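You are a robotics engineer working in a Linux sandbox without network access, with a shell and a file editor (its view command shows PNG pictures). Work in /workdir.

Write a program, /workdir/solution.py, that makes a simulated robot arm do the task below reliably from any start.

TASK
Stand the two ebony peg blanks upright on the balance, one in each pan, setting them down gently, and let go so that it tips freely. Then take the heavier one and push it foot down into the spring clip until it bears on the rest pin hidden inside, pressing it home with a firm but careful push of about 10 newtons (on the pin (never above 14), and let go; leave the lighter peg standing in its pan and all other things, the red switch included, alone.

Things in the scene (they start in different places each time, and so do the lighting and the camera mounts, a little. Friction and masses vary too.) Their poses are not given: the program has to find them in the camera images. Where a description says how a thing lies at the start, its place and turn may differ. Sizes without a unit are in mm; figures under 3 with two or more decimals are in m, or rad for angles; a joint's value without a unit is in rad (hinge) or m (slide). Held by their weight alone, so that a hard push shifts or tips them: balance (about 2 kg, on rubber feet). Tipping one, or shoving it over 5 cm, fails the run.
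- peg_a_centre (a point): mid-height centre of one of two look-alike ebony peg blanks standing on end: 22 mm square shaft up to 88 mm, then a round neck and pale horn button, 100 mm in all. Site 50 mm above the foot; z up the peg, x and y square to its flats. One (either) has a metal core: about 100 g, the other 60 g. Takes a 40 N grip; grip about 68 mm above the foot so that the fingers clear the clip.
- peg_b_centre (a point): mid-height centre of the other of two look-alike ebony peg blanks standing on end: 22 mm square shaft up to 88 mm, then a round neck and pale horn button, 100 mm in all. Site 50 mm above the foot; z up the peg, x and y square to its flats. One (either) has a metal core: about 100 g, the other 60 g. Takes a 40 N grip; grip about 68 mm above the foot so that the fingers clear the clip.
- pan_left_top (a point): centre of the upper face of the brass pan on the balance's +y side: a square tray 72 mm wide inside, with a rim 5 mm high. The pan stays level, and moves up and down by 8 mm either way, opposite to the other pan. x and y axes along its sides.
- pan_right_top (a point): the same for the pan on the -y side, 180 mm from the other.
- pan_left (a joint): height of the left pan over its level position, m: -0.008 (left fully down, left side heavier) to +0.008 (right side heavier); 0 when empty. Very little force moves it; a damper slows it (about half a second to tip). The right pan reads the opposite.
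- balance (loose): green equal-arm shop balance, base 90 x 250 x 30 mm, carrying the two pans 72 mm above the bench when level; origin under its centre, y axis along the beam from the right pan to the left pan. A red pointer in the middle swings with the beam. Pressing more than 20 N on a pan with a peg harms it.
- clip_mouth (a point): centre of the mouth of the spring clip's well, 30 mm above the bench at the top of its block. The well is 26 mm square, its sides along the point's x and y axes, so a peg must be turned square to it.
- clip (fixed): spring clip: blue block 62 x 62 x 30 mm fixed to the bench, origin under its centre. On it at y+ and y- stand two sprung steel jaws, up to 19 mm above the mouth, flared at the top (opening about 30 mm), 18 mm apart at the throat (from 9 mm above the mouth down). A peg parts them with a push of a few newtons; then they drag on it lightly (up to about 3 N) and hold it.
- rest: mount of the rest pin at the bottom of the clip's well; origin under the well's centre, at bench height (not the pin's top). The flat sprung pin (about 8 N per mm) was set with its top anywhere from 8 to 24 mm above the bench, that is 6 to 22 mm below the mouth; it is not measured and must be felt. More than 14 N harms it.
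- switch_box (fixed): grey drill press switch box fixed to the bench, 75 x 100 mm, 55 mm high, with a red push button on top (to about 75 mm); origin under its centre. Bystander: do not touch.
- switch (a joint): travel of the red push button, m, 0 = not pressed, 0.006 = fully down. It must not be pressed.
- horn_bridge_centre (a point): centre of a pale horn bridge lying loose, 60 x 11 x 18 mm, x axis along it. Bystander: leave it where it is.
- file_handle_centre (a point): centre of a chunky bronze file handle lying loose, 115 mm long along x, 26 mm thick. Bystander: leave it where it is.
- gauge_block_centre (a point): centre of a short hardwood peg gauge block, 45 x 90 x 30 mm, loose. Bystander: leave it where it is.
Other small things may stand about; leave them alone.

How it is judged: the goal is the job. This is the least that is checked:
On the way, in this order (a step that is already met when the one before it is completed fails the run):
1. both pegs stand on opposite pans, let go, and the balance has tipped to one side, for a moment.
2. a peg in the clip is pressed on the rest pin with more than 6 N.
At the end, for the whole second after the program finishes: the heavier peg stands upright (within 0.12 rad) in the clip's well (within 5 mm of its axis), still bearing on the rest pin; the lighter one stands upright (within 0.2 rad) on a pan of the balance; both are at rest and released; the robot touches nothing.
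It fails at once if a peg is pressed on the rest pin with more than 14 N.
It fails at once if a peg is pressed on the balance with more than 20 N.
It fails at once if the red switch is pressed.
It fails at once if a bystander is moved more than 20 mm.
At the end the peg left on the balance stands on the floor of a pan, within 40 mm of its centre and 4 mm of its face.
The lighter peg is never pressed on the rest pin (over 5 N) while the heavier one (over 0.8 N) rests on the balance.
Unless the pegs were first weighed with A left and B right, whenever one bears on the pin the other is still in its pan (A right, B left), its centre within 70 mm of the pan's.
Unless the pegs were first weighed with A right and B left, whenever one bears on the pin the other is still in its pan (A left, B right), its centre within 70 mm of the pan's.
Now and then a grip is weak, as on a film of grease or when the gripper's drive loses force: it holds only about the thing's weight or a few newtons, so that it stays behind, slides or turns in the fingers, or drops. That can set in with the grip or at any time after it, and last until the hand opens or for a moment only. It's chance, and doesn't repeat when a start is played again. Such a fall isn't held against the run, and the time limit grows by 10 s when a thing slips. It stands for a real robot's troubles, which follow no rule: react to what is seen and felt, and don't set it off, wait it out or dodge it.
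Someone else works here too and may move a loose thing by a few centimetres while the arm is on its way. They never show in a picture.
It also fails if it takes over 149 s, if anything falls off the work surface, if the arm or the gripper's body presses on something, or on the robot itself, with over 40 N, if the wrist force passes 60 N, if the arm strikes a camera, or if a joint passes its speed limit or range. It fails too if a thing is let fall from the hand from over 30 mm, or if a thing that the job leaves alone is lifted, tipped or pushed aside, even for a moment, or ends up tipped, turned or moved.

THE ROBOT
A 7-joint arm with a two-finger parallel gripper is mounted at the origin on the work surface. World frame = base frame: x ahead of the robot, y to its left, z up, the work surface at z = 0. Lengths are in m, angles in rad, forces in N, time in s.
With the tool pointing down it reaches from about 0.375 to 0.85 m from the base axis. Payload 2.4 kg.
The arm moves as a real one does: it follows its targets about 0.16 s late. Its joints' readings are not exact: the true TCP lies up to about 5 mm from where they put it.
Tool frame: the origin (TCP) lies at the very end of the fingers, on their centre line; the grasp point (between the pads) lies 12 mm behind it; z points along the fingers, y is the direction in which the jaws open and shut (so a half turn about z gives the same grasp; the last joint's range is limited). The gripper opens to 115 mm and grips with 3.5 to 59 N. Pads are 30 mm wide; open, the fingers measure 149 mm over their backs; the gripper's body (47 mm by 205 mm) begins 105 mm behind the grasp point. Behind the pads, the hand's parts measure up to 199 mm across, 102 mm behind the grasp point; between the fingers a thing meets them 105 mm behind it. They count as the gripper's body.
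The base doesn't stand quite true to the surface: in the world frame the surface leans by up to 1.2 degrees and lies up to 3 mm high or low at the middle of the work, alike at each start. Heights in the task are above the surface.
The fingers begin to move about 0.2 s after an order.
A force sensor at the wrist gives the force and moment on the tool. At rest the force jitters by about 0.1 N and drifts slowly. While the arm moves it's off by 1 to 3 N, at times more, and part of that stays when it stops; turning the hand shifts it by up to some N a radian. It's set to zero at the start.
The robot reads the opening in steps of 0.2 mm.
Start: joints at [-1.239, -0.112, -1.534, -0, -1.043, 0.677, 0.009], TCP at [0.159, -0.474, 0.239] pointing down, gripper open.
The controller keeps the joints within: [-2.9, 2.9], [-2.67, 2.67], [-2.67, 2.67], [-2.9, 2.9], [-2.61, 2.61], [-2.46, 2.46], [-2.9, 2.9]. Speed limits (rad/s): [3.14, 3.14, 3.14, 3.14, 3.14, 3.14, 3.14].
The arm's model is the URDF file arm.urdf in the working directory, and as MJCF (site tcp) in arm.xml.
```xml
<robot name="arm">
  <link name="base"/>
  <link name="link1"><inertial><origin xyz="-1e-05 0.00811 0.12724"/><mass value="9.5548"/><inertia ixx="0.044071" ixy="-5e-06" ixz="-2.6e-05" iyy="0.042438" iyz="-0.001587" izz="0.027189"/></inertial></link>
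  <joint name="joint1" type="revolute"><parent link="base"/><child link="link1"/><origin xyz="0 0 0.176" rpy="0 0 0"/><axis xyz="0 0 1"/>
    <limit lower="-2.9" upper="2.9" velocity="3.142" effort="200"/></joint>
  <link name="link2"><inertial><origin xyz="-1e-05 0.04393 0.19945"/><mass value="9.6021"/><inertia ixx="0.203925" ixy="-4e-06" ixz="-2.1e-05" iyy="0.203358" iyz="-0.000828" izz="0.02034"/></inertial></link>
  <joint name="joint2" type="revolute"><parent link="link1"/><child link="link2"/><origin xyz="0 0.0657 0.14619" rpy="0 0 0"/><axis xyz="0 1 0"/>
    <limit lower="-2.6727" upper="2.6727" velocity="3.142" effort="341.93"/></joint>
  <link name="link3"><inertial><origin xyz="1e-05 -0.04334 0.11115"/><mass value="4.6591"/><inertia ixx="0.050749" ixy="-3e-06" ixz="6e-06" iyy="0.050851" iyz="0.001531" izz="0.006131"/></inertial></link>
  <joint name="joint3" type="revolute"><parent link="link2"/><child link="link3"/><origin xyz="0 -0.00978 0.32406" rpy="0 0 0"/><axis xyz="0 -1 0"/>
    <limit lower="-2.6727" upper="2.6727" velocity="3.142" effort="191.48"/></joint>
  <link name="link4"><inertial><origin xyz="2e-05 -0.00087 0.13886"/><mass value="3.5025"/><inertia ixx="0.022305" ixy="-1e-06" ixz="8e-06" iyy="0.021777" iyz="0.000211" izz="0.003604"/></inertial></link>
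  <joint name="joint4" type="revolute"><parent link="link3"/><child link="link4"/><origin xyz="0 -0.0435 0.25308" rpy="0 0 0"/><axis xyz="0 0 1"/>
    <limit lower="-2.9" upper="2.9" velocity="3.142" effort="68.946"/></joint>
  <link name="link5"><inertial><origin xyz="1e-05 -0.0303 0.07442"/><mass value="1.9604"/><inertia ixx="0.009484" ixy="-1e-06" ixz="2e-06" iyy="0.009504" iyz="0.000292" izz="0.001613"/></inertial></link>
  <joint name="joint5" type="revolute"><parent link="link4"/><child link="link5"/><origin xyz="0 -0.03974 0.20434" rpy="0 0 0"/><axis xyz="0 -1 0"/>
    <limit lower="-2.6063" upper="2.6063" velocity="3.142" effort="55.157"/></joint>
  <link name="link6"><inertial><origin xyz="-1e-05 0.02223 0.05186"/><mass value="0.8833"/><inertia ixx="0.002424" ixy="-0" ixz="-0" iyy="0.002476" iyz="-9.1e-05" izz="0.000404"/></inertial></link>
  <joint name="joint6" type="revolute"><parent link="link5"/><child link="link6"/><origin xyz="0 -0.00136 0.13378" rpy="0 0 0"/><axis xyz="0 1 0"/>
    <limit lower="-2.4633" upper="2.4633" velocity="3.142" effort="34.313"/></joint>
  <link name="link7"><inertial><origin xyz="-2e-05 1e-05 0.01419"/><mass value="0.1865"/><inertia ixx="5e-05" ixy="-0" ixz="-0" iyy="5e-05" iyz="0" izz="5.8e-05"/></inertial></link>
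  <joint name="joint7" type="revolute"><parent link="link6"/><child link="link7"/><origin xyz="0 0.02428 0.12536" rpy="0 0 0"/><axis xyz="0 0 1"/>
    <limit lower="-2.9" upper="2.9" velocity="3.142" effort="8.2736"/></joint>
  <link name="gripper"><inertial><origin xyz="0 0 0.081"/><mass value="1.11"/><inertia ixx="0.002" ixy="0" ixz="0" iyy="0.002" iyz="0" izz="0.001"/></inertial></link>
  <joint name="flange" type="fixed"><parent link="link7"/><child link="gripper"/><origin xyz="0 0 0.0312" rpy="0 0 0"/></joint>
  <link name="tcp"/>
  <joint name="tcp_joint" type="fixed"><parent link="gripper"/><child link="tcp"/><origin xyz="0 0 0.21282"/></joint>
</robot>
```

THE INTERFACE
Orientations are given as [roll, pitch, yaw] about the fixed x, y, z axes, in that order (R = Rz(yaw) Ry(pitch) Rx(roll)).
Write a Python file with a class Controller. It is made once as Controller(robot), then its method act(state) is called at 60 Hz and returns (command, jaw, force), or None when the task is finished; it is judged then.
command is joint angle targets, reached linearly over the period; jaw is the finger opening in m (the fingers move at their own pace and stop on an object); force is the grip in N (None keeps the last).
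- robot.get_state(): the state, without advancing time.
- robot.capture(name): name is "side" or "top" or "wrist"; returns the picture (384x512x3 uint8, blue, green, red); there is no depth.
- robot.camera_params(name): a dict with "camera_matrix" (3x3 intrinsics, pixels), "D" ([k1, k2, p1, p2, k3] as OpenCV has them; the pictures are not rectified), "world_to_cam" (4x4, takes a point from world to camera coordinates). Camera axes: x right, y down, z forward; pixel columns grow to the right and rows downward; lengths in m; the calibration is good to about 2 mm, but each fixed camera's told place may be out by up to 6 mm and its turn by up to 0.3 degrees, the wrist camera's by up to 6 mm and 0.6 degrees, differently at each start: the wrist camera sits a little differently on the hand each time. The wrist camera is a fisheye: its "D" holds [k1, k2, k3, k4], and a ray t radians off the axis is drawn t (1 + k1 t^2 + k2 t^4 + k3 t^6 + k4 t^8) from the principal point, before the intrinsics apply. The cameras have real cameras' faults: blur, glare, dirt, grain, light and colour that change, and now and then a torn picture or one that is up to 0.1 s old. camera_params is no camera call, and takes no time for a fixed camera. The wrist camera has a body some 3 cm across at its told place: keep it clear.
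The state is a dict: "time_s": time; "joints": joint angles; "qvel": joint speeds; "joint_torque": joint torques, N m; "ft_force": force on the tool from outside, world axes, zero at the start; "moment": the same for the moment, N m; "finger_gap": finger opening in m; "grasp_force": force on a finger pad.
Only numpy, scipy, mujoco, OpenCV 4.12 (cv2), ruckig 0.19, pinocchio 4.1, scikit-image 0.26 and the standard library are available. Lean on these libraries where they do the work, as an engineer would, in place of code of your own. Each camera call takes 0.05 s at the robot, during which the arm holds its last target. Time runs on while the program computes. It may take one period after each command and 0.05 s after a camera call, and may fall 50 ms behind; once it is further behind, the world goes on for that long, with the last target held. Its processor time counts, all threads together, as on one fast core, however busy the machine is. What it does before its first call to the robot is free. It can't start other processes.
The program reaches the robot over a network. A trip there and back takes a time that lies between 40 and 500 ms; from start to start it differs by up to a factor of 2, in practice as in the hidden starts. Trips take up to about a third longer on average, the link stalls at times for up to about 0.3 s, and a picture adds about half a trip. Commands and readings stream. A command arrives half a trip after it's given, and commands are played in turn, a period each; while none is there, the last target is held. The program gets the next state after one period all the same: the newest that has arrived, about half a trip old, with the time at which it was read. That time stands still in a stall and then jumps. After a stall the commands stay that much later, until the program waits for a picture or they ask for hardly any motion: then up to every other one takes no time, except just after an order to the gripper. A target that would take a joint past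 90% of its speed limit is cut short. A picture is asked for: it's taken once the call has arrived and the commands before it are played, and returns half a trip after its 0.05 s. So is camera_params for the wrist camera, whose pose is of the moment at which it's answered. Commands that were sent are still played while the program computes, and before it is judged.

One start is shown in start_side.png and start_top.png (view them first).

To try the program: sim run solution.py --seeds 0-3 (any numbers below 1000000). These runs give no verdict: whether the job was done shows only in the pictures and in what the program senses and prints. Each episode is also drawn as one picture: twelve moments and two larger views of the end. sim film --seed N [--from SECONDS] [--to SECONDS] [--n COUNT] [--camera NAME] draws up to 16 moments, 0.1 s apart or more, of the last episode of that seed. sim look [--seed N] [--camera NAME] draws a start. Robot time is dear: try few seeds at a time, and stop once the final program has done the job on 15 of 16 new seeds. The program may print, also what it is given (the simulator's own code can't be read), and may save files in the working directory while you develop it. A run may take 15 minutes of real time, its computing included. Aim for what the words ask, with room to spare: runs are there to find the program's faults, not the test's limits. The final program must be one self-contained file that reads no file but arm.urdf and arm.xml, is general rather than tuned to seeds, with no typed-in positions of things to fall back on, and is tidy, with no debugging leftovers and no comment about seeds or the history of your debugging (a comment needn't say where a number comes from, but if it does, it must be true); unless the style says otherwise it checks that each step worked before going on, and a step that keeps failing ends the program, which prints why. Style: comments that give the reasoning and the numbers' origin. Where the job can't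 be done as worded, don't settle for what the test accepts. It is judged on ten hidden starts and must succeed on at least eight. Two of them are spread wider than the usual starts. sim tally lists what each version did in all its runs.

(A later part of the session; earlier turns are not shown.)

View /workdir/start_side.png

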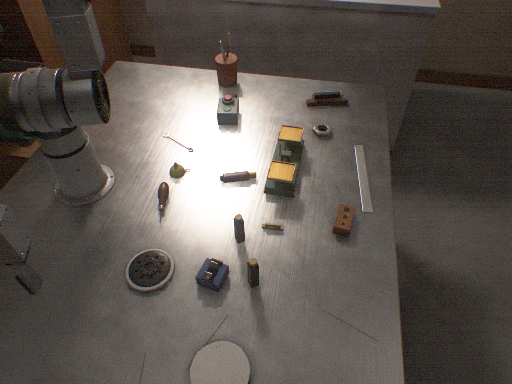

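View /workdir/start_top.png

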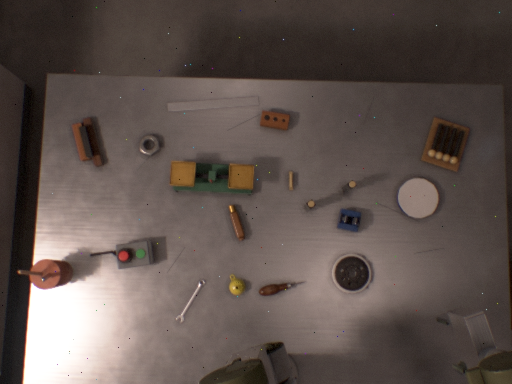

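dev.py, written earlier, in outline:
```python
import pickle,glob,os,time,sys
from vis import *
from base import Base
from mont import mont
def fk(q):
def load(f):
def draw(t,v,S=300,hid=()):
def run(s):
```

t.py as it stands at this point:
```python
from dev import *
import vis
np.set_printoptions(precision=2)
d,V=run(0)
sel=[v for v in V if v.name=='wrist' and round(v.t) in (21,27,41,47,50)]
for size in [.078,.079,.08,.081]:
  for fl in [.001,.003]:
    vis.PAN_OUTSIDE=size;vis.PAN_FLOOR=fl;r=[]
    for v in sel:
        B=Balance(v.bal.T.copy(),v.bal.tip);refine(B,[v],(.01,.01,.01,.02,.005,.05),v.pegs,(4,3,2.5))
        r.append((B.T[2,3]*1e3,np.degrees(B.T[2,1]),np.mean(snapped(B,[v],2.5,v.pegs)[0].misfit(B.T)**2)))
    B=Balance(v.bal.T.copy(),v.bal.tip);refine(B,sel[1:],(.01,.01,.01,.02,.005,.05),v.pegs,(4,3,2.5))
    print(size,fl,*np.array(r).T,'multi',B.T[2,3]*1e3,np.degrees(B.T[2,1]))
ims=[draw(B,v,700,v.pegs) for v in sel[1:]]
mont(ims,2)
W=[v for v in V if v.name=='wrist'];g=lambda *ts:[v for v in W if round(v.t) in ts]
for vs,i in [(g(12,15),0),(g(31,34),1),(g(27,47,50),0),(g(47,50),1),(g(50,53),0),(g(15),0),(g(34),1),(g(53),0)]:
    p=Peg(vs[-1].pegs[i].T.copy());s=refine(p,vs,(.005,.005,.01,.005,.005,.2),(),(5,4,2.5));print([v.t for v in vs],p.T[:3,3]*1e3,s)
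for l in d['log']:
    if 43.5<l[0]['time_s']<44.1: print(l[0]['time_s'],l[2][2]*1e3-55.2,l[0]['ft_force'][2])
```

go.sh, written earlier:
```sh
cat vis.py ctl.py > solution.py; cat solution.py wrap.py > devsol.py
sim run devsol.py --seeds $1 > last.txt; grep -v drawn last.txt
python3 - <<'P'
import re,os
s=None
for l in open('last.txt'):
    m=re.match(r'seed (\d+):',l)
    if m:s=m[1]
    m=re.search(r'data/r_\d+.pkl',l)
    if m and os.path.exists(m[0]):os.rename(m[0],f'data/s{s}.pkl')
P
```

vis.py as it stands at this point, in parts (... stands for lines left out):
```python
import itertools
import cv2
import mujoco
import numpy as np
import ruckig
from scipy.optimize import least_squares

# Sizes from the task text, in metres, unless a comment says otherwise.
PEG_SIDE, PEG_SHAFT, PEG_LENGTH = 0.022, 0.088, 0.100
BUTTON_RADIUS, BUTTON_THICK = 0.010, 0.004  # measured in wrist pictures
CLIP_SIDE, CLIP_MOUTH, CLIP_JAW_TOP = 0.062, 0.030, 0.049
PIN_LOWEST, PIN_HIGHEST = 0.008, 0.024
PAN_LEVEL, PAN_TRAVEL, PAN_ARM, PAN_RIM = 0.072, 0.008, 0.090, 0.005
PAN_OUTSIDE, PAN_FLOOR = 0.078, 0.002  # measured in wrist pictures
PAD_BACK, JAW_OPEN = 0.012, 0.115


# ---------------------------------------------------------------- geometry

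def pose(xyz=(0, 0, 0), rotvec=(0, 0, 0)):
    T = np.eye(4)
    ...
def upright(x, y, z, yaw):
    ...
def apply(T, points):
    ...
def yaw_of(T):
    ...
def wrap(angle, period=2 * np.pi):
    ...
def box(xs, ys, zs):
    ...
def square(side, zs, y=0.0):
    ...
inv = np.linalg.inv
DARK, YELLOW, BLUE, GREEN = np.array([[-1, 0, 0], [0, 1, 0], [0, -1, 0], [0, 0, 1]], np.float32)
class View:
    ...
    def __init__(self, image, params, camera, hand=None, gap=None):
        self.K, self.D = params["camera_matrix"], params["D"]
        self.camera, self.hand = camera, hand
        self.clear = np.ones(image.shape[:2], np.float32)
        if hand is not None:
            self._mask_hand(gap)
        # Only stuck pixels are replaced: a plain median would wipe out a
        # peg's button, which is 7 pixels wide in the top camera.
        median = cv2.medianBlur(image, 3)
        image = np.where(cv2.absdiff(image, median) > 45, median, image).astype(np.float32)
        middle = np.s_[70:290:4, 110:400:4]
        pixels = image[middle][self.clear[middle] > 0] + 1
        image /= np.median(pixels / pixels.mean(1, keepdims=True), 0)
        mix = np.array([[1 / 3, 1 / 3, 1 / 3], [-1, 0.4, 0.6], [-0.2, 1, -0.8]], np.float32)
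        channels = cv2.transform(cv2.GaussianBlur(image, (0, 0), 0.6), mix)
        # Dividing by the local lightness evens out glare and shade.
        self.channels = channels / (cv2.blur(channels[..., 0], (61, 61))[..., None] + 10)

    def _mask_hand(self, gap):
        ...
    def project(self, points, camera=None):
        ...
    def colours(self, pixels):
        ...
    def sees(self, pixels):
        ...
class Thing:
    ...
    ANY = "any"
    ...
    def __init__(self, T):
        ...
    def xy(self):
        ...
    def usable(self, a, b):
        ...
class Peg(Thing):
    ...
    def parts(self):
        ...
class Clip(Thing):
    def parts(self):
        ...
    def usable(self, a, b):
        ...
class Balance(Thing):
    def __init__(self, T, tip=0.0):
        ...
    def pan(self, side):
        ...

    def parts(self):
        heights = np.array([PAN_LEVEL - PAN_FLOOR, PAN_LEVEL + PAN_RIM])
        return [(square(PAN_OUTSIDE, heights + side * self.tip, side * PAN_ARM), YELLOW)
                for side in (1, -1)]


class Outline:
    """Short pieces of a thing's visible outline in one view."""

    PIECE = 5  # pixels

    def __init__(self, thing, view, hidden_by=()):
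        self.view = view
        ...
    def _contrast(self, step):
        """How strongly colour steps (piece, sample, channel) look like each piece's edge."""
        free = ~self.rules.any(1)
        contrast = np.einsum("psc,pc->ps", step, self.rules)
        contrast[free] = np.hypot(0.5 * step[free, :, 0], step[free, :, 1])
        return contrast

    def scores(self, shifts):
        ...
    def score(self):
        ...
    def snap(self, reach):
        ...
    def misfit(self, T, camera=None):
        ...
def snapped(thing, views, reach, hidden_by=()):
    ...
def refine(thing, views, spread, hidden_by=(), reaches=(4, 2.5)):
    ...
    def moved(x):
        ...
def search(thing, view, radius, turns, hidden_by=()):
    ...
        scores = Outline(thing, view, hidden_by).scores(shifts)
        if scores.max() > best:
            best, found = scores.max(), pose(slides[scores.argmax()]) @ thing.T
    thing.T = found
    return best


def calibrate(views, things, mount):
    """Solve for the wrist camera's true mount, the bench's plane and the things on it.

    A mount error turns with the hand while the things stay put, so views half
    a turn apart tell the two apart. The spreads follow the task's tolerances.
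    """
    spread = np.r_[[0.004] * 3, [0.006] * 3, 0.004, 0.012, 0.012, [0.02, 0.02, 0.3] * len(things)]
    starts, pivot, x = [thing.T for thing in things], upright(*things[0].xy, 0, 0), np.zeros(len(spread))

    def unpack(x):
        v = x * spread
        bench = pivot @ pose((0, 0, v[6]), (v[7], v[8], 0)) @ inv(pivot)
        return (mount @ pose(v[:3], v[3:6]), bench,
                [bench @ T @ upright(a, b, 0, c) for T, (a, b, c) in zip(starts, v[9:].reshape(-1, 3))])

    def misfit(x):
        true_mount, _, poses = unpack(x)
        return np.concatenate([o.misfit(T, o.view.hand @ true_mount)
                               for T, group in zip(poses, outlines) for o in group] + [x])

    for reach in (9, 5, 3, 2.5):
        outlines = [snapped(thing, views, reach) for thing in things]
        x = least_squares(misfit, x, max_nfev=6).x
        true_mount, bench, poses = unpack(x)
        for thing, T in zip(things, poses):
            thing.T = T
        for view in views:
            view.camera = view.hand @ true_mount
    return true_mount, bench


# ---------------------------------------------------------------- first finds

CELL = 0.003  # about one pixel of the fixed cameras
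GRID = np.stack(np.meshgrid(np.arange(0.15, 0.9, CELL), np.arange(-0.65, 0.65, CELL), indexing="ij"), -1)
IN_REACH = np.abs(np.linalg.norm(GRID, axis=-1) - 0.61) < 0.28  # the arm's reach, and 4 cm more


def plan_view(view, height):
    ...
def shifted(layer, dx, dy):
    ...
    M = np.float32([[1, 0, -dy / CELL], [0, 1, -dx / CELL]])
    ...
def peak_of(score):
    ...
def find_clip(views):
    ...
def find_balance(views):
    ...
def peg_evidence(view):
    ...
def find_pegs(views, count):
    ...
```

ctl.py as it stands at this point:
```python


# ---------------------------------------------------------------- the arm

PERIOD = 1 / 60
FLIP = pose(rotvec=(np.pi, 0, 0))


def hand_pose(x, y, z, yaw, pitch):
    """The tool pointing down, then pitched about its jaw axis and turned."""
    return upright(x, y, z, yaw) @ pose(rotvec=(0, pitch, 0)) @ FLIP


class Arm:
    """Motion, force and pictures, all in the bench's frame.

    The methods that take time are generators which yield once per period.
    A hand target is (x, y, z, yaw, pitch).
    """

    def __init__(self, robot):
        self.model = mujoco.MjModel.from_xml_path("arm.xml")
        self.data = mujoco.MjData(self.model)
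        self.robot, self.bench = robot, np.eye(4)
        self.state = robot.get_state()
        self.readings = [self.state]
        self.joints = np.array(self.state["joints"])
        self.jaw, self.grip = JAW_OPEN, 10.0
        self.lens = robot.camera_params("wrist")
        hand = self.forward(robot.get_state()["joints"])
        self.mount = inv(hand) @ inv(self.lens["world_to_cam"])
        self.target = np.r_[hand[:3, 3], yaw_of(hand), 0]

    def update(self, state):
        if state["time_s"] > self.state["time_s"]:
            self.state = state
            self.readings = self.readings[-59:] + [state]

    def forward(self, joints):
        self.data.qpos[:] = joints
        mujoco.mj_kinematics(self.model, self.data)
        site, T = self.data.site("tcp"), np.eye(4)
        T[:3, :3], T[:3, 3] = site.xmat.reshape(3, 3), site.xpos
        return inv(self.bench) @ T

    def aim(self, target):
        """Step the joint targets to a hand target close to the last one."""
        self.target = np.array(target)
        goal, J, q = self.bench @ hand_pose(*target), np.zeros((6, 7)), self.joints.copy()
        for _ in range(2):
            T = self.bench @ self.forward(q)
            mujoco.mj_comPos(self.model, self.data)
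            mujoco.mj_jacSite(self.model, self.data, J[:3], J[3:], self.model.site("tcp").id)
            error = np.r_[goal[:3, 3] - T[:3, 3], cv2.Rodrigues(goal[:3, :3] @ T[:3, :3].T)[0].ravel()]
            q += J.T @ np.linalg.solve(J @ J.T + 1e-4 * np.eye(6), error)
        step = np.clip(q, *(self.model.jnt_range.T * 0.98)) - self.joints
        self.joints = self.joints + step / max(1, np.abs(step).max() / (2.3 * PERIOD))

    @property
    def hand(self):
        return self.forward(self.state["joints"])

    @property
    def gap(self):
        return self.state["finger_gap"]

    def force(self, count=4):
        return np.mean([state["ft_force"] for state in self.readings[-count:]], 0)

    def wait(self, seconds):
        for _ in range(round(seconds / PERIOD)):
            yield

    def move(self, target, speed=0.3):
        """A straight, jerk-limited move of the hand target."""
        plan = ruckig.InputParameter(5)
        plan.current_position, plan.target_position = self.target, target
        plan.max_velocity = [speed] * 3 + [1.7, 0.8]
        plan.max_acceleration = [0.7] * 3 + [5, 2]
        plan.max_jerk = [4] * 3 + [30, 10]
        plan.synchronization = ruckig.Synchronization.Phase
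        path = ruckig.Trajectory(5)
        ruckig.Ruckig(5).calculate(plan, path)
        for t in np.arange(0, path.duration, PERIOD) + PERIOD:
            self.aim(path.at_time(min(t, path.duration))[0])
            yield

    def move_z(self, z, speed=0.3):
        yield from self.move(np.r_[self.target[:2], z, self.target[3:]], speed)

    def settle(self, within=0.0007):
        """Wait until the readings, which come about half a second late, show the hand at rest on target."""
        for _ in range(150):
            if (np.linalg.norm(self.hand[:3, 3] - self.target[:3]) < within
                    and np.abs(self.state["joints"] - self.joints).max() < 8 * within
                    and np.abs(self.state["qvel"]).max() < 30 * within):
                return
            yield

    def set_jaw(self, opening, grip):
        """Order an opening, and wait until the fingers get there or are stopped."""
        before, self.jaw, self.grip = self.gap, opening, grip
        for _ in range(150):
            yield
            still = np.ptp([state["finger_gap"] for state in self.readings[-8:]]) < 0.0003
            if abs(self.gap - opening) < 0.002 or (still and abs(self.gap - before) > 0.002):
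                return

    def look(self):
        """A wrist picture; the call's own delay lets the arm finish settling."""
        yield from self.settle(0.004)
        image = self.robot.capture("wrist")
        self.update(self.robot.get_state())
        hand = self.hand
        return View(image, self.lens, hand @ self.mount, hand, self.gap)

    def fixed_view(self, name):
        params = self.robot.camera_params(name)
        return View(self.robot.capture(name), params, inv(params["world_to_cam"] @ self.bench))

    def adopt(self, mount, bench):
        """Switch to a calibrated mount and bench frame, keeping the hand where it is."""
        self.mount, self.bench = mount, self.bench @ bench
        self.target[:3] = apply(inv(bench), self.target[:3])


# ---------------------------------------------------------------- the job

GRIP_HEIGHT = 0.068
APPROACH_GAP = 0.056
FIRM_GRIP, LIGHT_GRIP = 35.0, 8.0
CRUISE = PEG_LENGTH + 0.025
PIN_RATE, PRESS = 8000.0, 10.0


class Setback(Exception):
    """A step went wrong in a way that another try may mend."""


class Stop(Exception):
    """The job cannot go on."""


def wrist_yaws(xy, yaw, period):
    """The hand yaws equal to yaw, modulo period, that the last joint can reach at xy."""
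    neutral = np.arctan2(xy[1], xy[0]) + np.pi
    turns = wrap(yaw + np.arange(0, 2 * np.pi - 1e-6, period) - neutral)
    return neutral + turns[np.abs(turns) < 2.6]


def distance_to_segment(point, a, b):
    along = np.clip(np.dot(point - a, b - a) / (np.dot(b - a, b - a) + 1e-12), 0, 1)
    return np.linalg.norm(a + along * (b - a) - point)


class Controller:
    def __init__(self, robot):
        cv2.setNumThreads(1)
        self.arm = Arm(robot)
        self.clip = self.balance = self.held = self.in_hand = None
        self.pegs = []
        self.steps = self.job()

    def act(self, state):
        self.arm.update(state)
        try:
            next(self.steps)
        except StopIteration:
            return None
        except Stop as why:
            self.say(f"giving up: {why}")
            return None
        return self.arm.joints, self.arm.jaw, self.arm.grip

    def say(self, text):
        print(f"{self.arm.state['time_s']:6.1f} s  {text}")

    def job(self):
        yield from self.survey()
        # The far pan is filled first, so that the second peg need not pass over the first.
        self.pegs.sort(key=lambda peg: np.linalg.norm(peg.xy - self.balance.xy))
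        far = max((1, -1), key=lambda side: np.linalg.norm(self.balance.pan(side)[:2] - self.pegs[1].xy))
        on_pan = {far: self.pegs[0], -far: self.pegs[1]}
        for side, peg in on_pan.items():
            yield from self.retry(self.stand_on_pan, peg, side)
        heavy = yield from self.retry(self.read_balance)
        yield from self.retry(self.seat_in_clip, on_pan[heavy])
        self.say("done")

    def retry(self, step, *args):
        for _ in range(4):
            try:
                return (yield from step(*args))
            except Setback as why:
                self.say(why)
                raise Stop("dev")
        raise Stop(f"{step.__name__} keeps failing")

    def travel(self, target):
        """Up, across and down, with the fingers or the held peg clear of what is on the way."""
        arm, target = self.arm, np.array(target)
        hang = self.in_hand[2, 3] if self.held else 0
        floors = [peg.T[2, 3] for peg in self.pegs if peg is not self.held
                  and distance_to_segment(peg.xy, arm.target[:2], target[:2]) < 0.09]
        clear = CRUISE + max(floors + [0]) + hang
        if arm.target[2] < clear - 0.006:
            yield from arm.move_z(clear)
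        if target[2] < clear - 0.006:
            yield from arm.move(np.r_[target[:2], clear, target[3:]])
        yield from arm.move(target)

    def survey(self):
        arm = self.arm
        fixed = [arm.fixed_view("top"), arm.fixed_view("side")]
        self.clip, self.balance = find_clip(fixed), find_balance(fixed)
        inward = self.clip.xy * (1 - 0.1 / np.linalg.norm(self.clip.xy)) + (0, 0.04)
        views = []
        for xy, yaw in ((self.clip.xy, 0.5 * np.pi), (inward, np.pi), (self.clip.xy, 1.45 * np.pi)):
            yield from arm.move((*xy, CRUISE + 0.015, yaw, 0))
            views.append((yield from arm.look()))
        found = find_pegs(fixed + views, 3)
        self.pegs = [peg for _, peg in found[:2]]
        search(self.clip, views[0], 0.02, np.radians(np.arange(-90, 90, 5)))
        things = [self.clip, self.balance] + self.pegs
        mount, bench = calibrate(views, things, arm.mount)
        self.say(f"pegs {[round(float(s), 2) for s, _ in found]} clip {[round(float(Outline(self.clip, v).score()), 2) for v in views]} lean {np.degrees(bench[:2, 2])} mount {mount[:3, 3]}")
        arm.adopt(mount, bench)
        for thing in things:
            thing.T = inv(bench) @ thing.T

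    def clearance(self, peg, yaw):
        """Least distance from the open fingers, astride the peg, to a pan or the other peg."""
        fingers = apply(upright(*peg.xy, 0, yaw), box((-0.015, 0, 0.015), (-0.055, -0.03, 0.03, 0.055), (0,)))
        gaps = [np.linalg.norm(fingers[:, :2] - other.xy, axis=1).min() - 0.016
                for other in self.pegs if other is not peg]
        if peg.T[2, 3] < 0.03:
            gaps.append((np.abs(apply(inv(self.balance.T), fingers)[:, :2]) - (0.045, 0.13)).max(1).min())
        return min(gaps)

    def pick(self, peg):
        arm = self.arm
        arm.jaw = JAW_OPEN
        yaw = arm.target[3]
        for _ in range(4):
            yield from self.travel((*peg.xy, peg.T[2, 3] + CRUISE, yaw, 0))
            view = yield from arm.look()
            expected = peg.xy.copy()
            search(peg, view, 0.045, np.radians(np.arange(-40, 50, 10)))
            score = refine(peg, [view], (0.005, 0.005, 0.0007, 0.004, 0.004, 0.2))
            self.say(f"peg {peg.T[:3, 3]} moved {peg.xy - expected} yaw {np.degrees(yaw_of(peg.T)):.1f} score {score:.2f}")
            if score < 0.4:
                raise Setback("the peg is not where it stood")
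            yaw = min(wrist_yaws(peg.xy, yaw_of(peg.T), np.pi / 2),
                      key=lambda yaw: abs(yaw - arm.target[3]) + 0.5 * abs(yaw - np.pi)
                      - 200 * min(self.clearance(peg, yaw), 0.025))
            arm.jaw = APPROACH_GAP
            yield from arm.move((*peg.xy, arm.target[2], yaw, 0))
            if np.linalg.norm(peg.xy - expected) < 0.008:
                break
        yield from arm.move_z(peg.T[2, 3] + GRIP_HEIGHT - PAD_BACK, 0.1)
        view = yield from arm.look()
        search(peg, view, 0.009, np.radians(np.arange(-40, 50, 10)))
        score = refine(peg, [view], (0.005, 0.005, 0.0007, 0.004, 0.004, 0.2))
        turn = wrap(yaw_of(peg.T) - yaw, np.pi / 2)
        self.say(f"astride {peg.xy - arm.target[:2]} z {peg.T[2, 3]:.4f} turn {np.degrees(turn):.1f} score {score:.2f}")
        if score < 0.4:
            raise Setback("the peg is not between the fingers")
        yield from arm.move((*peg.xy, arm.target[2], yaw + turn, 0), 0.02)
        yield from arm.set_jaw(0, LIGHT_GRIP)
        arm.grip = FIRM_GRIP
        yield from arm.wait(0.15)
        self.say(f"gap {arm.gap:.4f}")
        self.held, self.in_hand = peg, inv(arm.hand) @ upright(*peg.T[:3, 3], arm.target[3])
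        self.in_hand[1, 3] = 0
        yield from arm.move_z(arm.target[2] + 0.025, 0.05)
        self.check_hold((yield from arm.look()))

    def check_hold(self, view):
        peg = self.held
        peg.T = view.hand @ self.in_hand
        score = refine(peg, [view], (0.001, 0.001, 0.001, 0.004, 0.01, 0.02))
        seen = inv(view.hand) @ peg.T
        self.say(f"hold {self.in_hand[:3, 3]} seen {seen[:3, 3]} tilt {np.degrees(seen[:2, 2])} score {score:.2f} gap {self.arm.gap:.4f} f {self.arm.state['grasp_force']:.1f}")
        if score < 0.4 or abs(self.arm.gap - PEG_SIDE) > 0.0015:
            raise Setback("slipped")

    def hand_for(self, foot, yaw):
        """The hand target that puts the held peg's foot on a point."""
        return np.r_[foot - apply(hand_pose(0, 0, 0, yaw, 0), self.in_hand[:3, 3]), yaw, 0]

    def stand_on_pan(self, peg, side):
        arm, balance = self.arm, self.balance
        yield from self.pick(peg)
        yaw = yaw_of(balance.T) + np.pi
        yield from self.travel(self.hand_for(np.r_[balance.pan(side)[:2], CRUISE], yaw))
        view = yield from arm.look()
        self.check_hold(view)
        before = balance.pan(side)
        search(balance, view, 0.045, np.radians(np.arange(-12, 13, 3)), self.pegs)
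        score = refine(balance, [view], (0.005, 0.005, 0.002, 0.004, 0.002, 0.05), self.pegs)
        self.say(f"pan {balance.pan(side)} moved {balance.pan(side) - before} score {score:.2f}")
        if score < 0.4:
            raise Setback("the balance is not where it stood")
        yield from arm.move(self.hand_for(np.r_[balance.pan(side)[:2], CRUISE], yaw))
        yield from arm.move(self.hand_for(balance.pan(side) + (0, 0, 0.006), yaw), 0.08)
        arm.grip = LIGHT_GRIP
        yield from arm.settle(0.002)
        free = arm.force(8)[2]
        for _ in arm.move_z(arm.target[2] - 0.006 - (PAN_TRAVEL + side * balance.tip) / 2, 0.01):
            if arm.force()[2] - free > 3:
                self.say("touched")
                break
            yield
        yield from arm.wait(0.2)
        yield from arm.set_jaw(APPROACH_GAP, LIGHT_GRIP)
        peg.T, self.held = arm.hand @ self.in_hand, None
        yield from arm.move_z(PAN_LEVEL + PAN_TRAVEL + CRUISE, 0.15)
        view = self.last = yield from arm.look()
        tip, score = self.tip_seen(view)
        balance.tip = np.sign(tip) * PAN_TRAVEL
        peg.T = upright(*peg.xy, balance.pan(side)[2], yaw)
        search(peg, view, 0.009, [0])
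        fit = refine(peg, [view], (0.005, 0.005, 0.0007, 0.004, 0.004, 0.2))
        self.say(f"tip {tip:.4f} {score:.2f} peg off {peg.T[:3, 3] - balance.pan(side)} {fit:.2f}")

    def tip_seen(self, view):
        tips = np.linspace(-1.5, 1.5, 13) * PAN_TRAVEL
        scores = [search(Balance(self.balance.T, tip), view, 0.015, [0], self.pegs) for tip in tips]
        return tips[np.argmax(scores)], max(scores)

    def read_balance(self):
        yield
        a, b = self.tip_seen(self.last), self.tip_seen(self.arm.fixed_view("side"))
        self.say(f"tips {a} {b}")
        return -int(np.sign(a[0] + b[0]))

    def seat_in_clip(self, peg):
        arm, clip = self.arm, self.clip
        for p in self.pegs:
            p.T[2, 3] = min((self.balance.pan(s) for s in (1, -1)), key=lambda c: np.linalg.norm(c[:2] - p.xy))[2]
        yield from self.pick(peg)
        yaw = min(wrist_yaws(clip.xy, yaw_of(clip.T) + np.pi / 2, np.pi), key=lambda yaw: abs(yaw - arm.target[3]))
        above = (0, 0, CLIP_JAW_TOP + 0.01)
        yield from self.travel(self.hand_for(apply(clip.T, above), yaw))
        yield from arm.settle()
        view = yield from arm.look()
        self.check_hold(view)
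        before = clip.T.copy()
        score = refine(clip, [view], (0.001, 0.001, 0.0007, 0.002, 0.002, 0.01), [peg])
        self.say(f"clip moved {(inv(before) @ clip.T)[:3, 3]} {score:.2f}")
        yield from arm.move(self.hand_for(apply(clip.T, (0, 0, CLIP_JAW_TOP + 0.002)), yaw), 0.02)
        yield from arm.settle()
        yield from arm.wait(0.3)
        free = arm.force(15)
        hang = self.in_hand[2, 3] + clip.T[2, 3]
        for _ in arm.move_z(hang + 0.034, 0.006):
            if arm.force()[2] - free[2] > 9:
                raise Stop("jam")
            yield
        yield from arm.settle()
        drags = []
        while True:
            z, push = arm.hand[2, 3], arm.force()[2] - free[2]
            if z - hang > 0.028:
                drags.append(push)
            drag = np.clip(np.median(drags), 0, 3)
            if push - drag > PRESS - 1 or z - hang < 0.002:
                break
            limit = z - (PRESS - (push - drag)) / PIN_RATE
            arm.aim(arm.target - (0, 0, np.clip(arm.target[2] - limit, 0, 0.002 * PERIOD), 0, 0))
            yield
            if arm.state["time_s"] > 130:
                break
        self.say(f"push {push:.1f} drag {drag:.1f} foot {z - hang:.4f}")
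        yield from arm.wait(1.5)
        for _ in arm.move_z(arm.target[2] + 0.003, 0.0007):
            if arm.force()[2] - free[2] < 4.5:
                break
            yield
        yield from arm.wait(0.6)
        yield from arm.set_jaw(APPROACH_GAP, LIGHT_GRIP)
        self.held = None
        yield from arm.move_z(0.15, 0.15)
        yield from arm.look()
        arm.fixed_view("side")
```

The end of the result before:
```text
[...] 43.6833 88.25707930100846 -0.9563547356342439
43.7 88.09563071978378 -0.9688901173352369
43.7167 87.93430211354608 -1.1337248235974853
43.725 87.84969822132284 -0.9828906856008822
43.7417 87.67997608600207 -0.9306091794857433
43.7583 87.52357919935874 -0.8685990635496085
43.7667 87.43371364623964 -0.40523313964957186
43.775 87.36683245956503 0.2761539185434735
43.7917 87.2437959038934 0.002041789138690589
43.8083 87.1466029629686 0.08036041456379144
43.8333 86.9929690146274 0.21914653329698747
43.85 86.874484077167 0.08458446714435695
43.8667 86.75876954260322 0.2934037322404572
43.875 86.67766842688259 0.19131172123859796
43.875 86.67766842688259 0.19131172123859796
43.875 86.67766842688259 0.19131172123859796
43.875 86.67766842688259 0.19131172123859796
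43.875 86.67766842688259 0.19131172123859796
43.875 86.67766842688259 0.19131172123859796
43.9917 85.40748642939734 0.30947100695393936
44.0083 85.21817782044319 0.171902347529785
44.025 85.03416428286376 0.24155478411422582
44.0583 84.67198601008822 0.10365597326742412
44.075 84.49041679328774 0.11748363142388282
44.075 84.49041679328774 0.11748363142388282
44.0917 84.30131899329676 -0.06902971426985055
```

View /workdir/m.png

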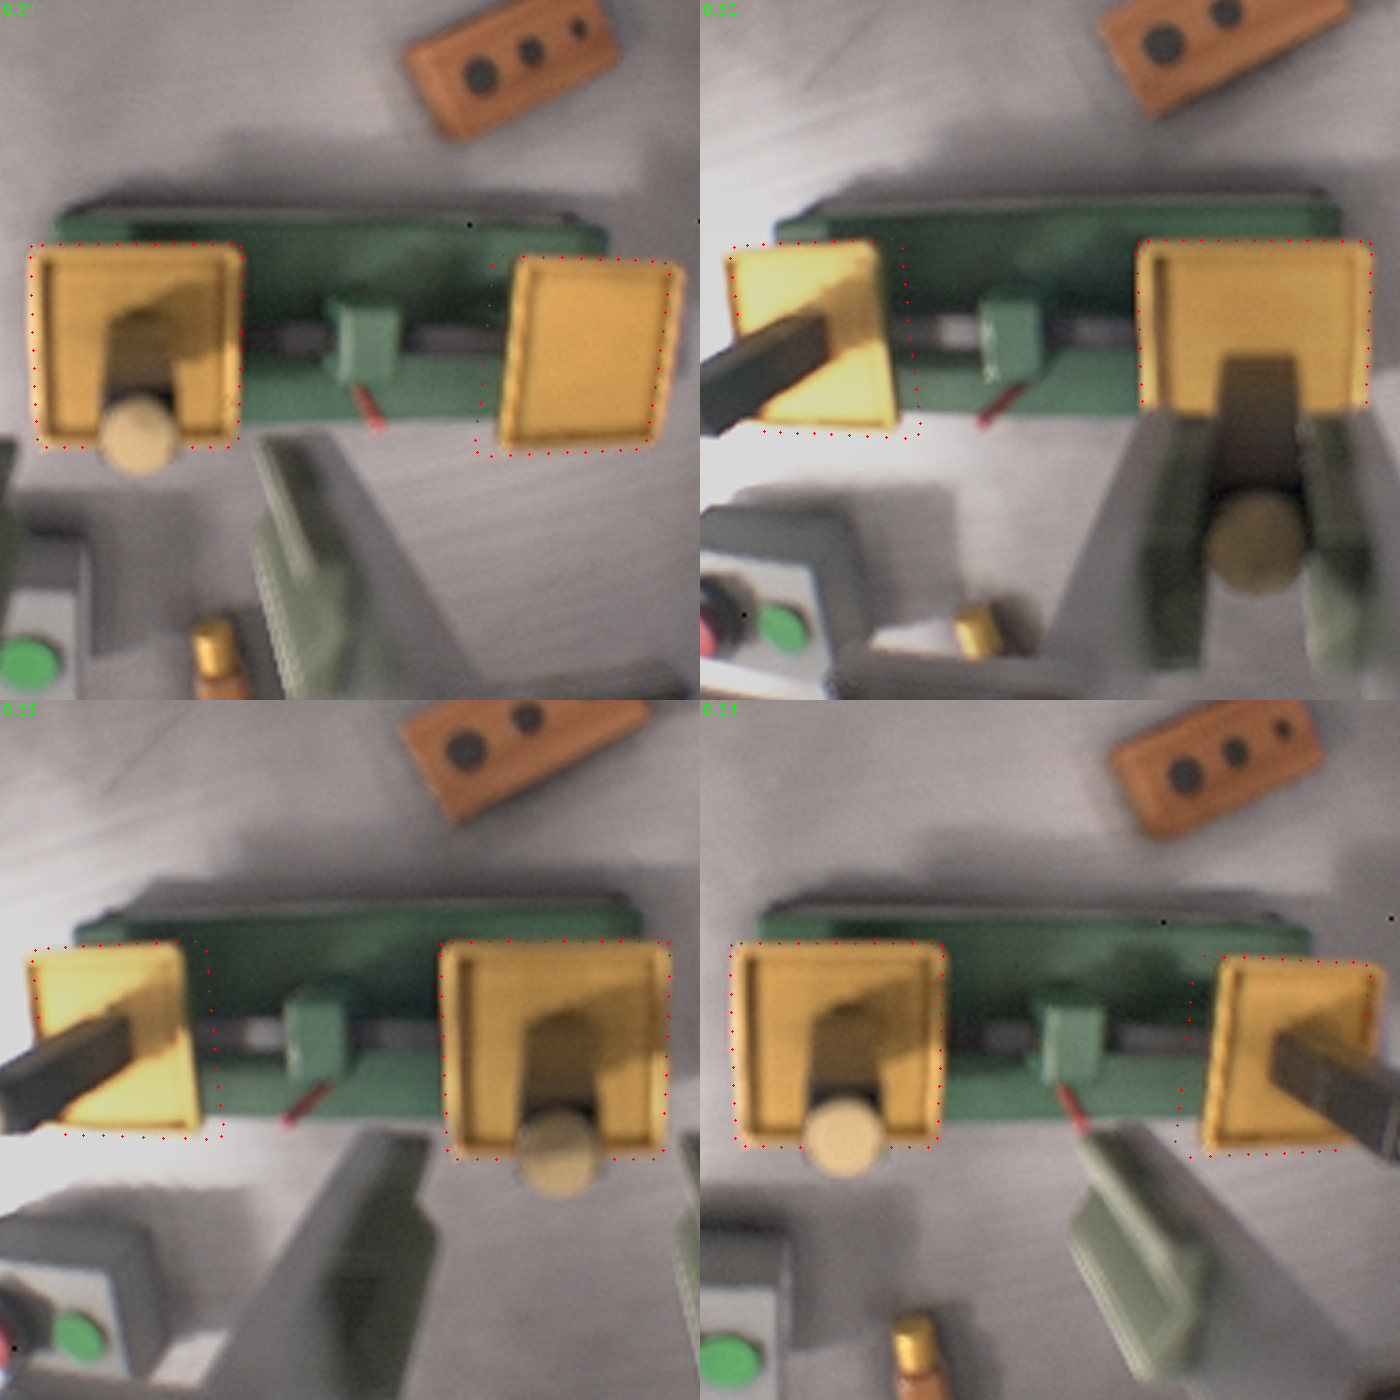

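```bash
cd /workdir; sed -i 's/= 0.078, 0.002  #/= 0.078, 0.001  #/' vis.py; cat > t.py <<'E'
from dev import *
import vis
np.set_printoptions(precision=2)
def ca(im):
    im=im.astype('f4');hp=lambda a:cv2.GaussianBlur(a,(0,0),1)-cv2.GaussianBlur(a,(0,0),3);G=hp(im[...,1]);o=[]
    for c in (0,2):
        C=hp(im[...,c]);ss=np.arange(-.01,.0101,.0005)
        o.append(ss[np.argmax([(cv2.warpAffine(C,cv2.getRotationMatrix2D((255.5,191.5),0,1+s),(512,384),flags=cv2.INTER_CUBIC)*G)[8:-8,8:-8].sum() for s in ss])]*1e3)
    return np.array(o)
for f in sorted(glob.glob('data/p2*')):
    V,M=load(f);print([ca(v.im) for v in V])
d,V=run(0)
W=[v for v in V if v.name=='wrist'];L=W[-1]
print('clip single views')
for v in W:
    c=Clip(L.clip.T.copy())
    if len(Outline(c,v).pixels)>10:
        s=refine(c,[v],(.005,.005,.01,.005,.005,.2),(),(5,4,2.5));a=(c.T-L.clip.T)[:3,3]*1e3
        c=Clip(L.clip.T.copy());s=refine(c,[v],(.005,.005,.00001,.005,.005,.2),(),(5,4,2.5));print(v.t,v.hand[:3,3],np.degrees(yaw_of(v.hand)).round(),a,(c.T-L.clip.T)[:3,3]*1e3,s)
c=Clip(L.clip.T.copy());refine(c,W[:3],(.005,.005,.01,.005,.005,.2));print(c.T[:3,3]*1e3)
ims=[draw(t,v,350) for v in W[:3] for t in [W[3].clip,W[3].bal,W[4].pegs[0],W[9].pegs[1]]]
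mont(ims,4)
E
python3 t.py
```

View /workdir/m.png

```text
[array([ 2. , -2.5]), array([ 3.5, -3.5]), array([ 2.5, -2.5]), array([ 3. , -2.5]), array([ 2.5, -2. ]), array([ 2.5, -2. ])]
[array([ 2.5, -2. ]), array([ 3., -3.]), array([ 2.5, -2.5]), array([ 3. , -2.5]), array([ 2.5, -2. ]), array([ 2.5, -2. ])]
[array([ 2.5, -2. ]), array([ 3.5, -3. ]), array([ 2.5, -2.5]), array([ 3. , -2.5]), array([ 2., -2.]), array([ 2.5, -2.5])]
[array([ 2., -2.]), array([ 3., -3.]), array([ 2.5, -2.5]), array([ 3. , -2.5]), array([ 2.5, -2. ]), array([ 2.5, -2. ])]
[array([ 2.5, -2. ]), array([ 3., -3.]), array([ 2.5, -2. ]), array([ 3. , -2.5]), array([ 2.5, -2. ]), array([ 2.5, -2. ])]
[array([ 2. , -2.5]), array([ 3., -3.]), array([ 2., -2.]), array([ 2.5, -2.5]), array([ 2.5, -2. ]), array([ 2.5, -2. ])]
clip single views
4.4583 [ 0.62 -0.27  0.14] 90.0 [0.01 0.22 0.36] [0.03 0.35 0.  ] 0.7425171
6.8917 [ 0.53 -0.19  0.14] 180.0 [-0.15 -0.83 -2.01] [-0.11 -0.15 -0.  ] 0.7411832
9.3167 [ 0.62 -0.27  0.14] -99.0 [-0.09 -0.34 -0.24] [-0.06 -0.26 -0.  ] 0.7358278
31.3583 [ 0.38 -0.33  0.13] 169.0 [-0.69  1.04 -0.56] [-1.06  0.87 -0.  ] 0.7874054
61.4 [ 0.62 -0.27  0.11] -105.0 [0. 0. 0.] [0. 0. 0.] 0.72698766
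[ 621.74 -273.7     0.21]
```

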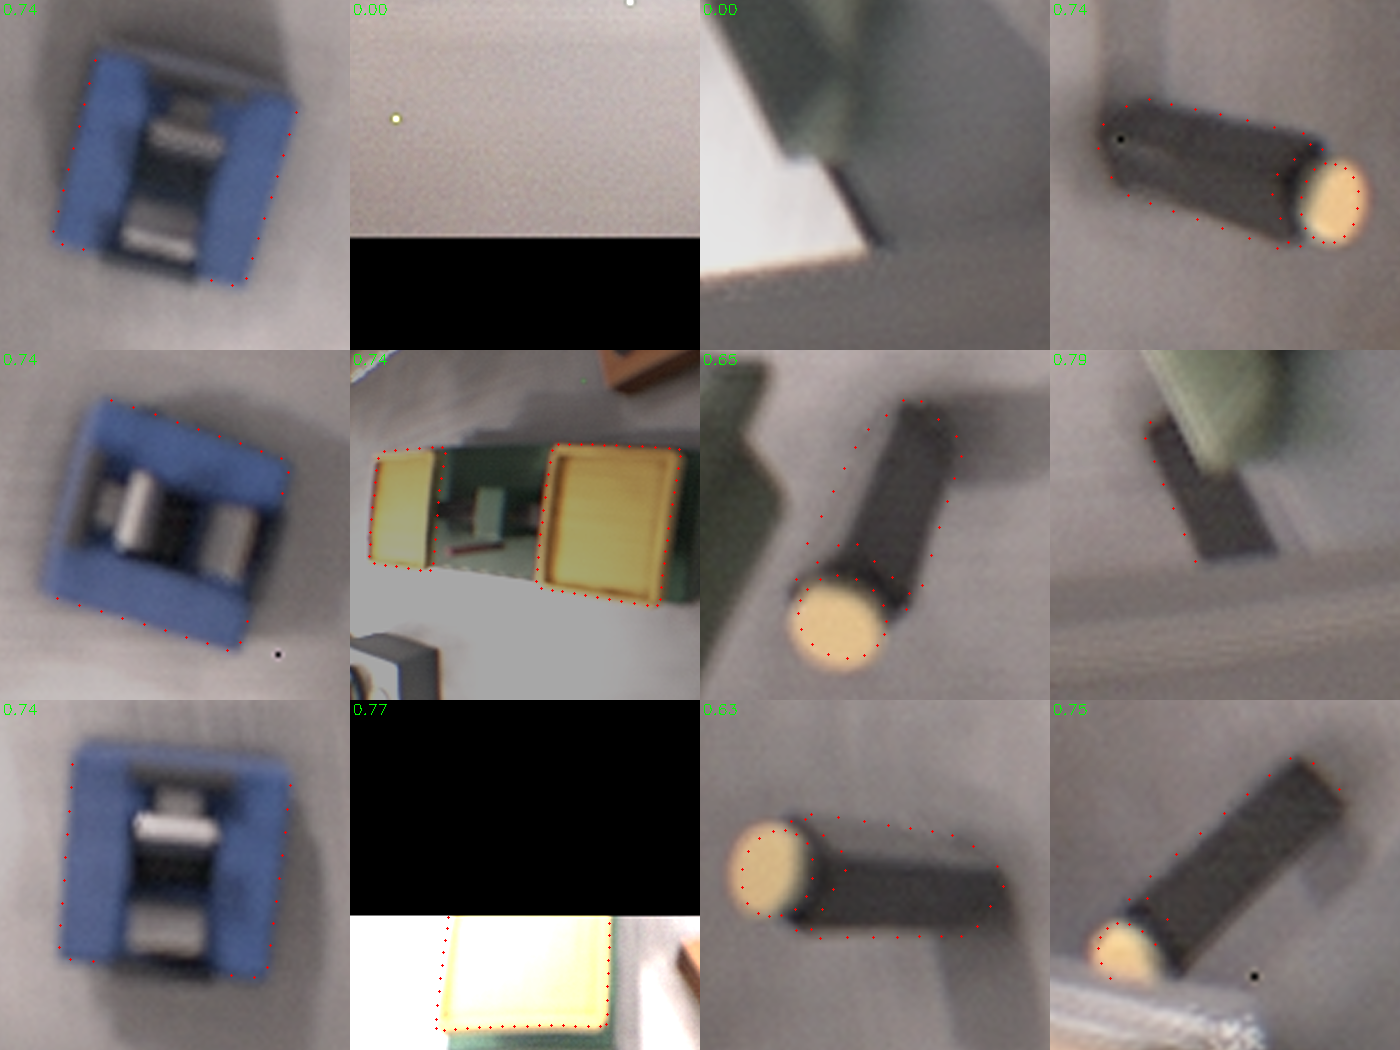

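```bash
cd /workdir; cat > ed.py <<'E'
def sub(fn,*pairs):
    s=open(fn).read()
    for a,b in zip(pairs[::2],pairs[1::2]):
        assert s.count(a)==1,(s.count(a),a)
        s=s.replace(a,b)
    open(fn,'w').write(s)
def between(fn,a,b,new):
    s=open(fn).read();i=s.index(a);j=s.index(b,i) if b else len(s)
    open(fn,'w').write(s[:i]+new+s[j:])
E
python3 - <<'E'
from ed import *
sub('vis.py','''        middle = np.s_''','''        # The lenses draw blue 0.25 % smaller and red 0.25 % larger than green
        # (measured by overlaying the channels), which would shift colour edges.
        size = image.shape[1::-1]
        for channel, scale in ((0, 1.0025), (2, 0.9975)):
            zoom = cv2.getRotationMatrix2D((size[0] / 2, size[1] / 2), 0, scale)
            image[..., channel] = cv2.warpAffine(image[..., channel], zoom, size,
                                                 borderMode=cv2.BORDER_REPLICATE)
        middle = np.s_''',
'''        return contrast
''','''        # Ebony is no darker than the clip or a shaded pan, but it has no colour.
        dark = self.rules[:, 0] < 0
        contrast[dark] = np.maximum(contrast[dark], np.abs(step[dark, :, 1]) - 0.04)
        return contrast
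''')
between('vis.py','def calibrate','# ---------------------------------------------------------------- first finds','''def scan_turn(peg, views):
    """Turn the peg about its axis to where its flats fit all the views best."""
    options = [Peg(peg.T @ upright(0, 0, 0, turn)) for turn in np.radians(np.arange(-40, 50, 10))]
    peg.T = max(options, key=lambda option: sum(Outline(option, view).score() for view in views)).T


def calibrate(views, things, mount):
    """Solve for the wrist camera's true mount, the bench's plane and the things on it.

    A mount error turns with the hand while the things stay put, so views half
    a turn apart tell the two apart. The spreads follow the task's tolerances.
    """
    spread = np.r_[[0.004] * 3, [0.006] * 3, 0.004, 0.012, 0.012,
                   [0.02, 0.02, 0.0005, 0.3] * len(things)]
    starts, pivot = [thing.T for thing in things], upright(*things[0].xy, 0, 0)
    x = np.zeros(len(spread))

    def unpack(x):
        v = x * spread
        bench = pivot @ pose((0, 0, v[6]), (v[7], v[8], 0)) @ inv(pivot)
        return (mount @ pose(v[:3], v[3:6]), bench,
                [bench @ T @ upright(*move) for T, move in zip(starts, v[9:].reshape(-1, 4))])

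    def misfit(x):
        true_mount, _, poses = unpack(x)
        return np.concatenate([o.misfit(T, o.view.hand @ true_mount)
                               for T, group in zip(poses, outlines) for o in group] + [x])

    # Once the fit is near, a view that disagrees (torn, or the thing was moved) is left out.
    for reach, least_score in ((9, -1), (6, -1), (4, -1), (3, SEEN), (2.5, SEEN)):
        outlines = [[o for o in snapped(thing, views, reach) if o.score() > least_score]
                    for thing in things]
        x = least_squares(misfit, x, max_nfev=6).x
        true_mount, bench, poses = unpack(x)
        for view in views:
            view.camera = view.hand @ true_mount
        for i, (thing, T) in enumerate(zip(things, poses)):
            thing.T = T
            if isinstance(thing, Peg) and reach > 3:
                scan_turn(thing, views)
                starts[i], x[9 + 4 * i:13 + 4 * i] = inv(bench) @ thing.T, 0
                starts[i][2, 3] = 0
    return true_mount, bench


''')
sub('vis.py','class Outline:','''SEEN = 0.45  # true outlines scored 0.55 to 0.8 in practice


class Outline:''')
sub('ctl.py','''        for xy, yaw in ((self.clip.xy, 0.5 * np.pi), (inward, np.pi), (self.clip.xy, 1.45 * np.pi)):''',
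'''        for xy, yaw in ((self.clip.xy, 0.5 * np.pi), (inward, np.pi), (self.clip.xy, 1.45 * np.pi),
                        (self.balance.xy - (0.07, 0.04), np.pi)):''',
'''        things = [self.clip, self.balance] + self.pegs
''','''        search(self.balance, views[-1], 0.045, np.radians(np.arange(-12, 13, 3)))
        things = [self.clip, self.balance] + self.pegs
''',
'''(0.005, 0.005, 0.002, 0.004, 0.002, 0.05)''','''(0.005, 0.005, 0.003, 0.008, 0.002, 0.05)''',
'''        view = yield from arm.look()
        search(peg, view, 0.009, np.radians(np.arange(-40, 50, 10)))
        score = refine(peg, [view], (0.005, 0.005, 0.0007, 0.004, 0.004, 0.2))
''','''        hover, view = view, (yield from arm.look())
        scan_turn(peg, [hover, view])
        score = refine(peg, [hover, view], (0.005, 0.005, 0.0015, 0.004, 0.004, 0.2))
''')
E
bash go.sh 0-1
```

```text
seed 0: ran (141.34 s, 1.72 s of it while the program computed)
  peaks (forces smoothed over 0.04 s; joint_speed as a share of its limit): {'wrist_N': 5.64, 'joint_speed': 0.63}
  printed:
      11.9 s  pegs [0.76, 0.62, 0.3] clip [0.75, 0.74, 0.74, 0.8] lean [-0.9858  0.6243] mount [-0.0847 -0.0009 -0.1919]
      14.8 s  peg [ 0.4697 -0.1321 -0.    ] moved [ 0.0019 -0.0017] yaw 42.0 score 0.63
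      17.8 s  astride [-0.0006  0.0002] z -0.0001 turn 2.9 score 0.72
      19.3 s  gap 0.0223
      20.9 s  hold [-0.      0.      0.0554] seen [0.0003 0.0004 0.0553] tilt [-0.065  -0.0041] score 0.74 gap 0.0220 f 35.0
      24.5 s  hold [-0.      0.      0.0554] seen [0.0002 0.0003 0.055 ] tilt [-0.1314  0.0162] score 0.72 gap 0.0220 f 35.0
      24.5 s  pan [0.6681 0.1362 0.0764] moved [-0.0001 -0.001   0.004 ] score 0.81
      30.1 s  tip -0.0080 0.80 peg off [ 0.0012 -0.0004 -0.    ] 0.63
      34.3 s  peg [ 0.3792 -0.3258 -0.0001] moved [ 0.0018 -0.0003] yaw 30.4 score 0.65
      37.1 s  astride [-0.0003  0.0001] z -0.0007 turn 5.1 score 0.69
      38.7 s  gap 0.0225
      40.3 s  hold [0.0002 0.     0.0561] seen [0.0008 0.0003 0.056 ] tilt [-0.4959 -0.0337] score 0.74 gap 0.0221 f 34.9
      43.8 s  hold [0.0002 0.     0.0561] seen [0.0009 0.0003 0.056 ] tilt [-0.3743 -0.055 ] score 0.73 gap 0.0221 f 34.9
      43.8 s  pan [ 0.6346 -0.0395  0.0832] moved [-0.0002  0.0012 -0.0002] score 0.73
      49.7 s  tip -0.0100 0.77 peg off [ 0.0014 -0.0005  0.0001] 0.64
      49.7 s  tips (np.float64(-0.01), np.float32(0.77007145)) (np.float64(-0.008), np.float32(0.7268134))
      52.9 s  peg [0.6695 0.1358 0.0689] moved [0.0002 0.    ] yaw 165.5 score 0.63
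      55.3 s  astride [-0.0002 -0.0002] z 0.0692 turn 3.6 score 0.68
      56.8 s  gap 0.0221
      58.4 s  hold [0.     0.     0.0553] seen [ 0.0001 -0.0001  0.0552] tilt [-0.5493 -0.0293] score 0.54 gap 0.0218 f 34.9
      63.9 s  hold [0.     0.     0.0553] seen [-0.0004  0.0001  0.0555] tilt [-0.2532 -0.0312] score 0.57 gap 0.0218 f 34.9
      63.9 s  clip moved [-0.0001 -0.     -0.0002] 0.73
     130.0 s  push 6.9 drag 0.8 foot 0.0130
     139.2 s  done
    data/r_77082.pkl
seed 1: ran (142.34 s, 1.79 s of it while the program computed)
  peaks (forces smoothed over 0.04 s; joint_speed as a share of its limit): {'wrist_N': 5.8, 'joint_speed': 0.62}
  printed:
      14.7 s  pegs [0.72, 0.69, 0.39] clip [0.78, 0.8, 0.81, 0.83] lean [-0.6247 -0.0741] mount [-0.0828 -0.01   -0.192 ]
      18.2 s  peg [ 0.5255 -0.1673  0.0004] moved [ 0.     -0.0009] yaw 21.4 score 0.62
      21.4 s  astride [-0.      0.0002] z 0.0009 turn -3.8 score 0.72
      23.2 s  gap 0.0220
      25.3 s  hold [0.0001 0.     0.0553] seen [ 0.0005 -0.0005  0.0555] tilt [-0.2495 -0.0899] score 0.69 gap 0.0218 f 35.0
      29.2 s  hold [0.0001 0.     0.0553] seen [ 0.0004 -0.0004  0.0555] tilt [-0.1417 -0.0636] score 0.68 gap 0.0218 f 35.0
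      29.2 s  pan [0.5565 0.1214 0.0696] moved [ 0.0001 -0.0011 -0.0024] score 0.79
      35.8 s  tip -0.0080 0.80 peg off [-0.0018 -0.0003  0.0002] 0.71
      40.0 s  peg [ 0.3697 -0.3061 -0.    ] moved [-0.0004 -0.0007] yaw 19.1 score 0.68
      43.0 s  astride [0.     0.0002] z 0.0003 turn 0.1 score 0.71
      44.5 s  gap 0.0221
      46.6 s  hold [0.0001 0.     0.0554] seen [ 0.0007 -0.0002  0.0555] tilt [-0.1884 -0.0548] score 0.68 gap 0.0218 f 35.0
      50.4 s  hold [0.0001 0.     0.0554] seen [ 0.0008 -0.0001  0.0555] tilt [-0.0609 -0.0582] score 0.69 gap 0.0218 f 35.0
      50.4 s  pan [ 0.5846 -0.0549  0.0783] moved [-0.0004  0.0014  0.0004] score 0.80
      57.2 s  tip -0.0080 0.80 peg off [-0.0007 -0.0003  0.0003] 0.70
      57.3 s  tips (np.float64(-0.008), np.float32(0.80179477)) (np.float64(-0.008), np.float32(0.67109907))
      61.2 s  peg [0.5555 0.1212 0.0637] moved [0.0007 0.0001] yaw -173.2 score 0.71
      64.0 s  astride [0.0005 0.    ] z 0.0649 turn -0.6 score 0.70
      65.5 s  gap 0.0223
      67.6 s  hold [-0.0008  0.      0.0539] seen [-0.001  -0.0003  0.054 ] tilt [ 0.4168 -0.0989] score 0.68 gap 0.0220 f 35.0
      73.1 s  hold [-0.0008  0.      0.0539] seen [-0.0012 -0.0005  0.0539] tilt [-0.1343 -0.14  ] score 0.58 gap 0.0220 f 35.0
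      73.1 s  clip moved [-0.      0.     -0.0002] 0.78
     130.0 s  push 7.1 drag 0.8 foot 0.0081
     139.8 s  done
    data/r_12551.pkl
2 run
```

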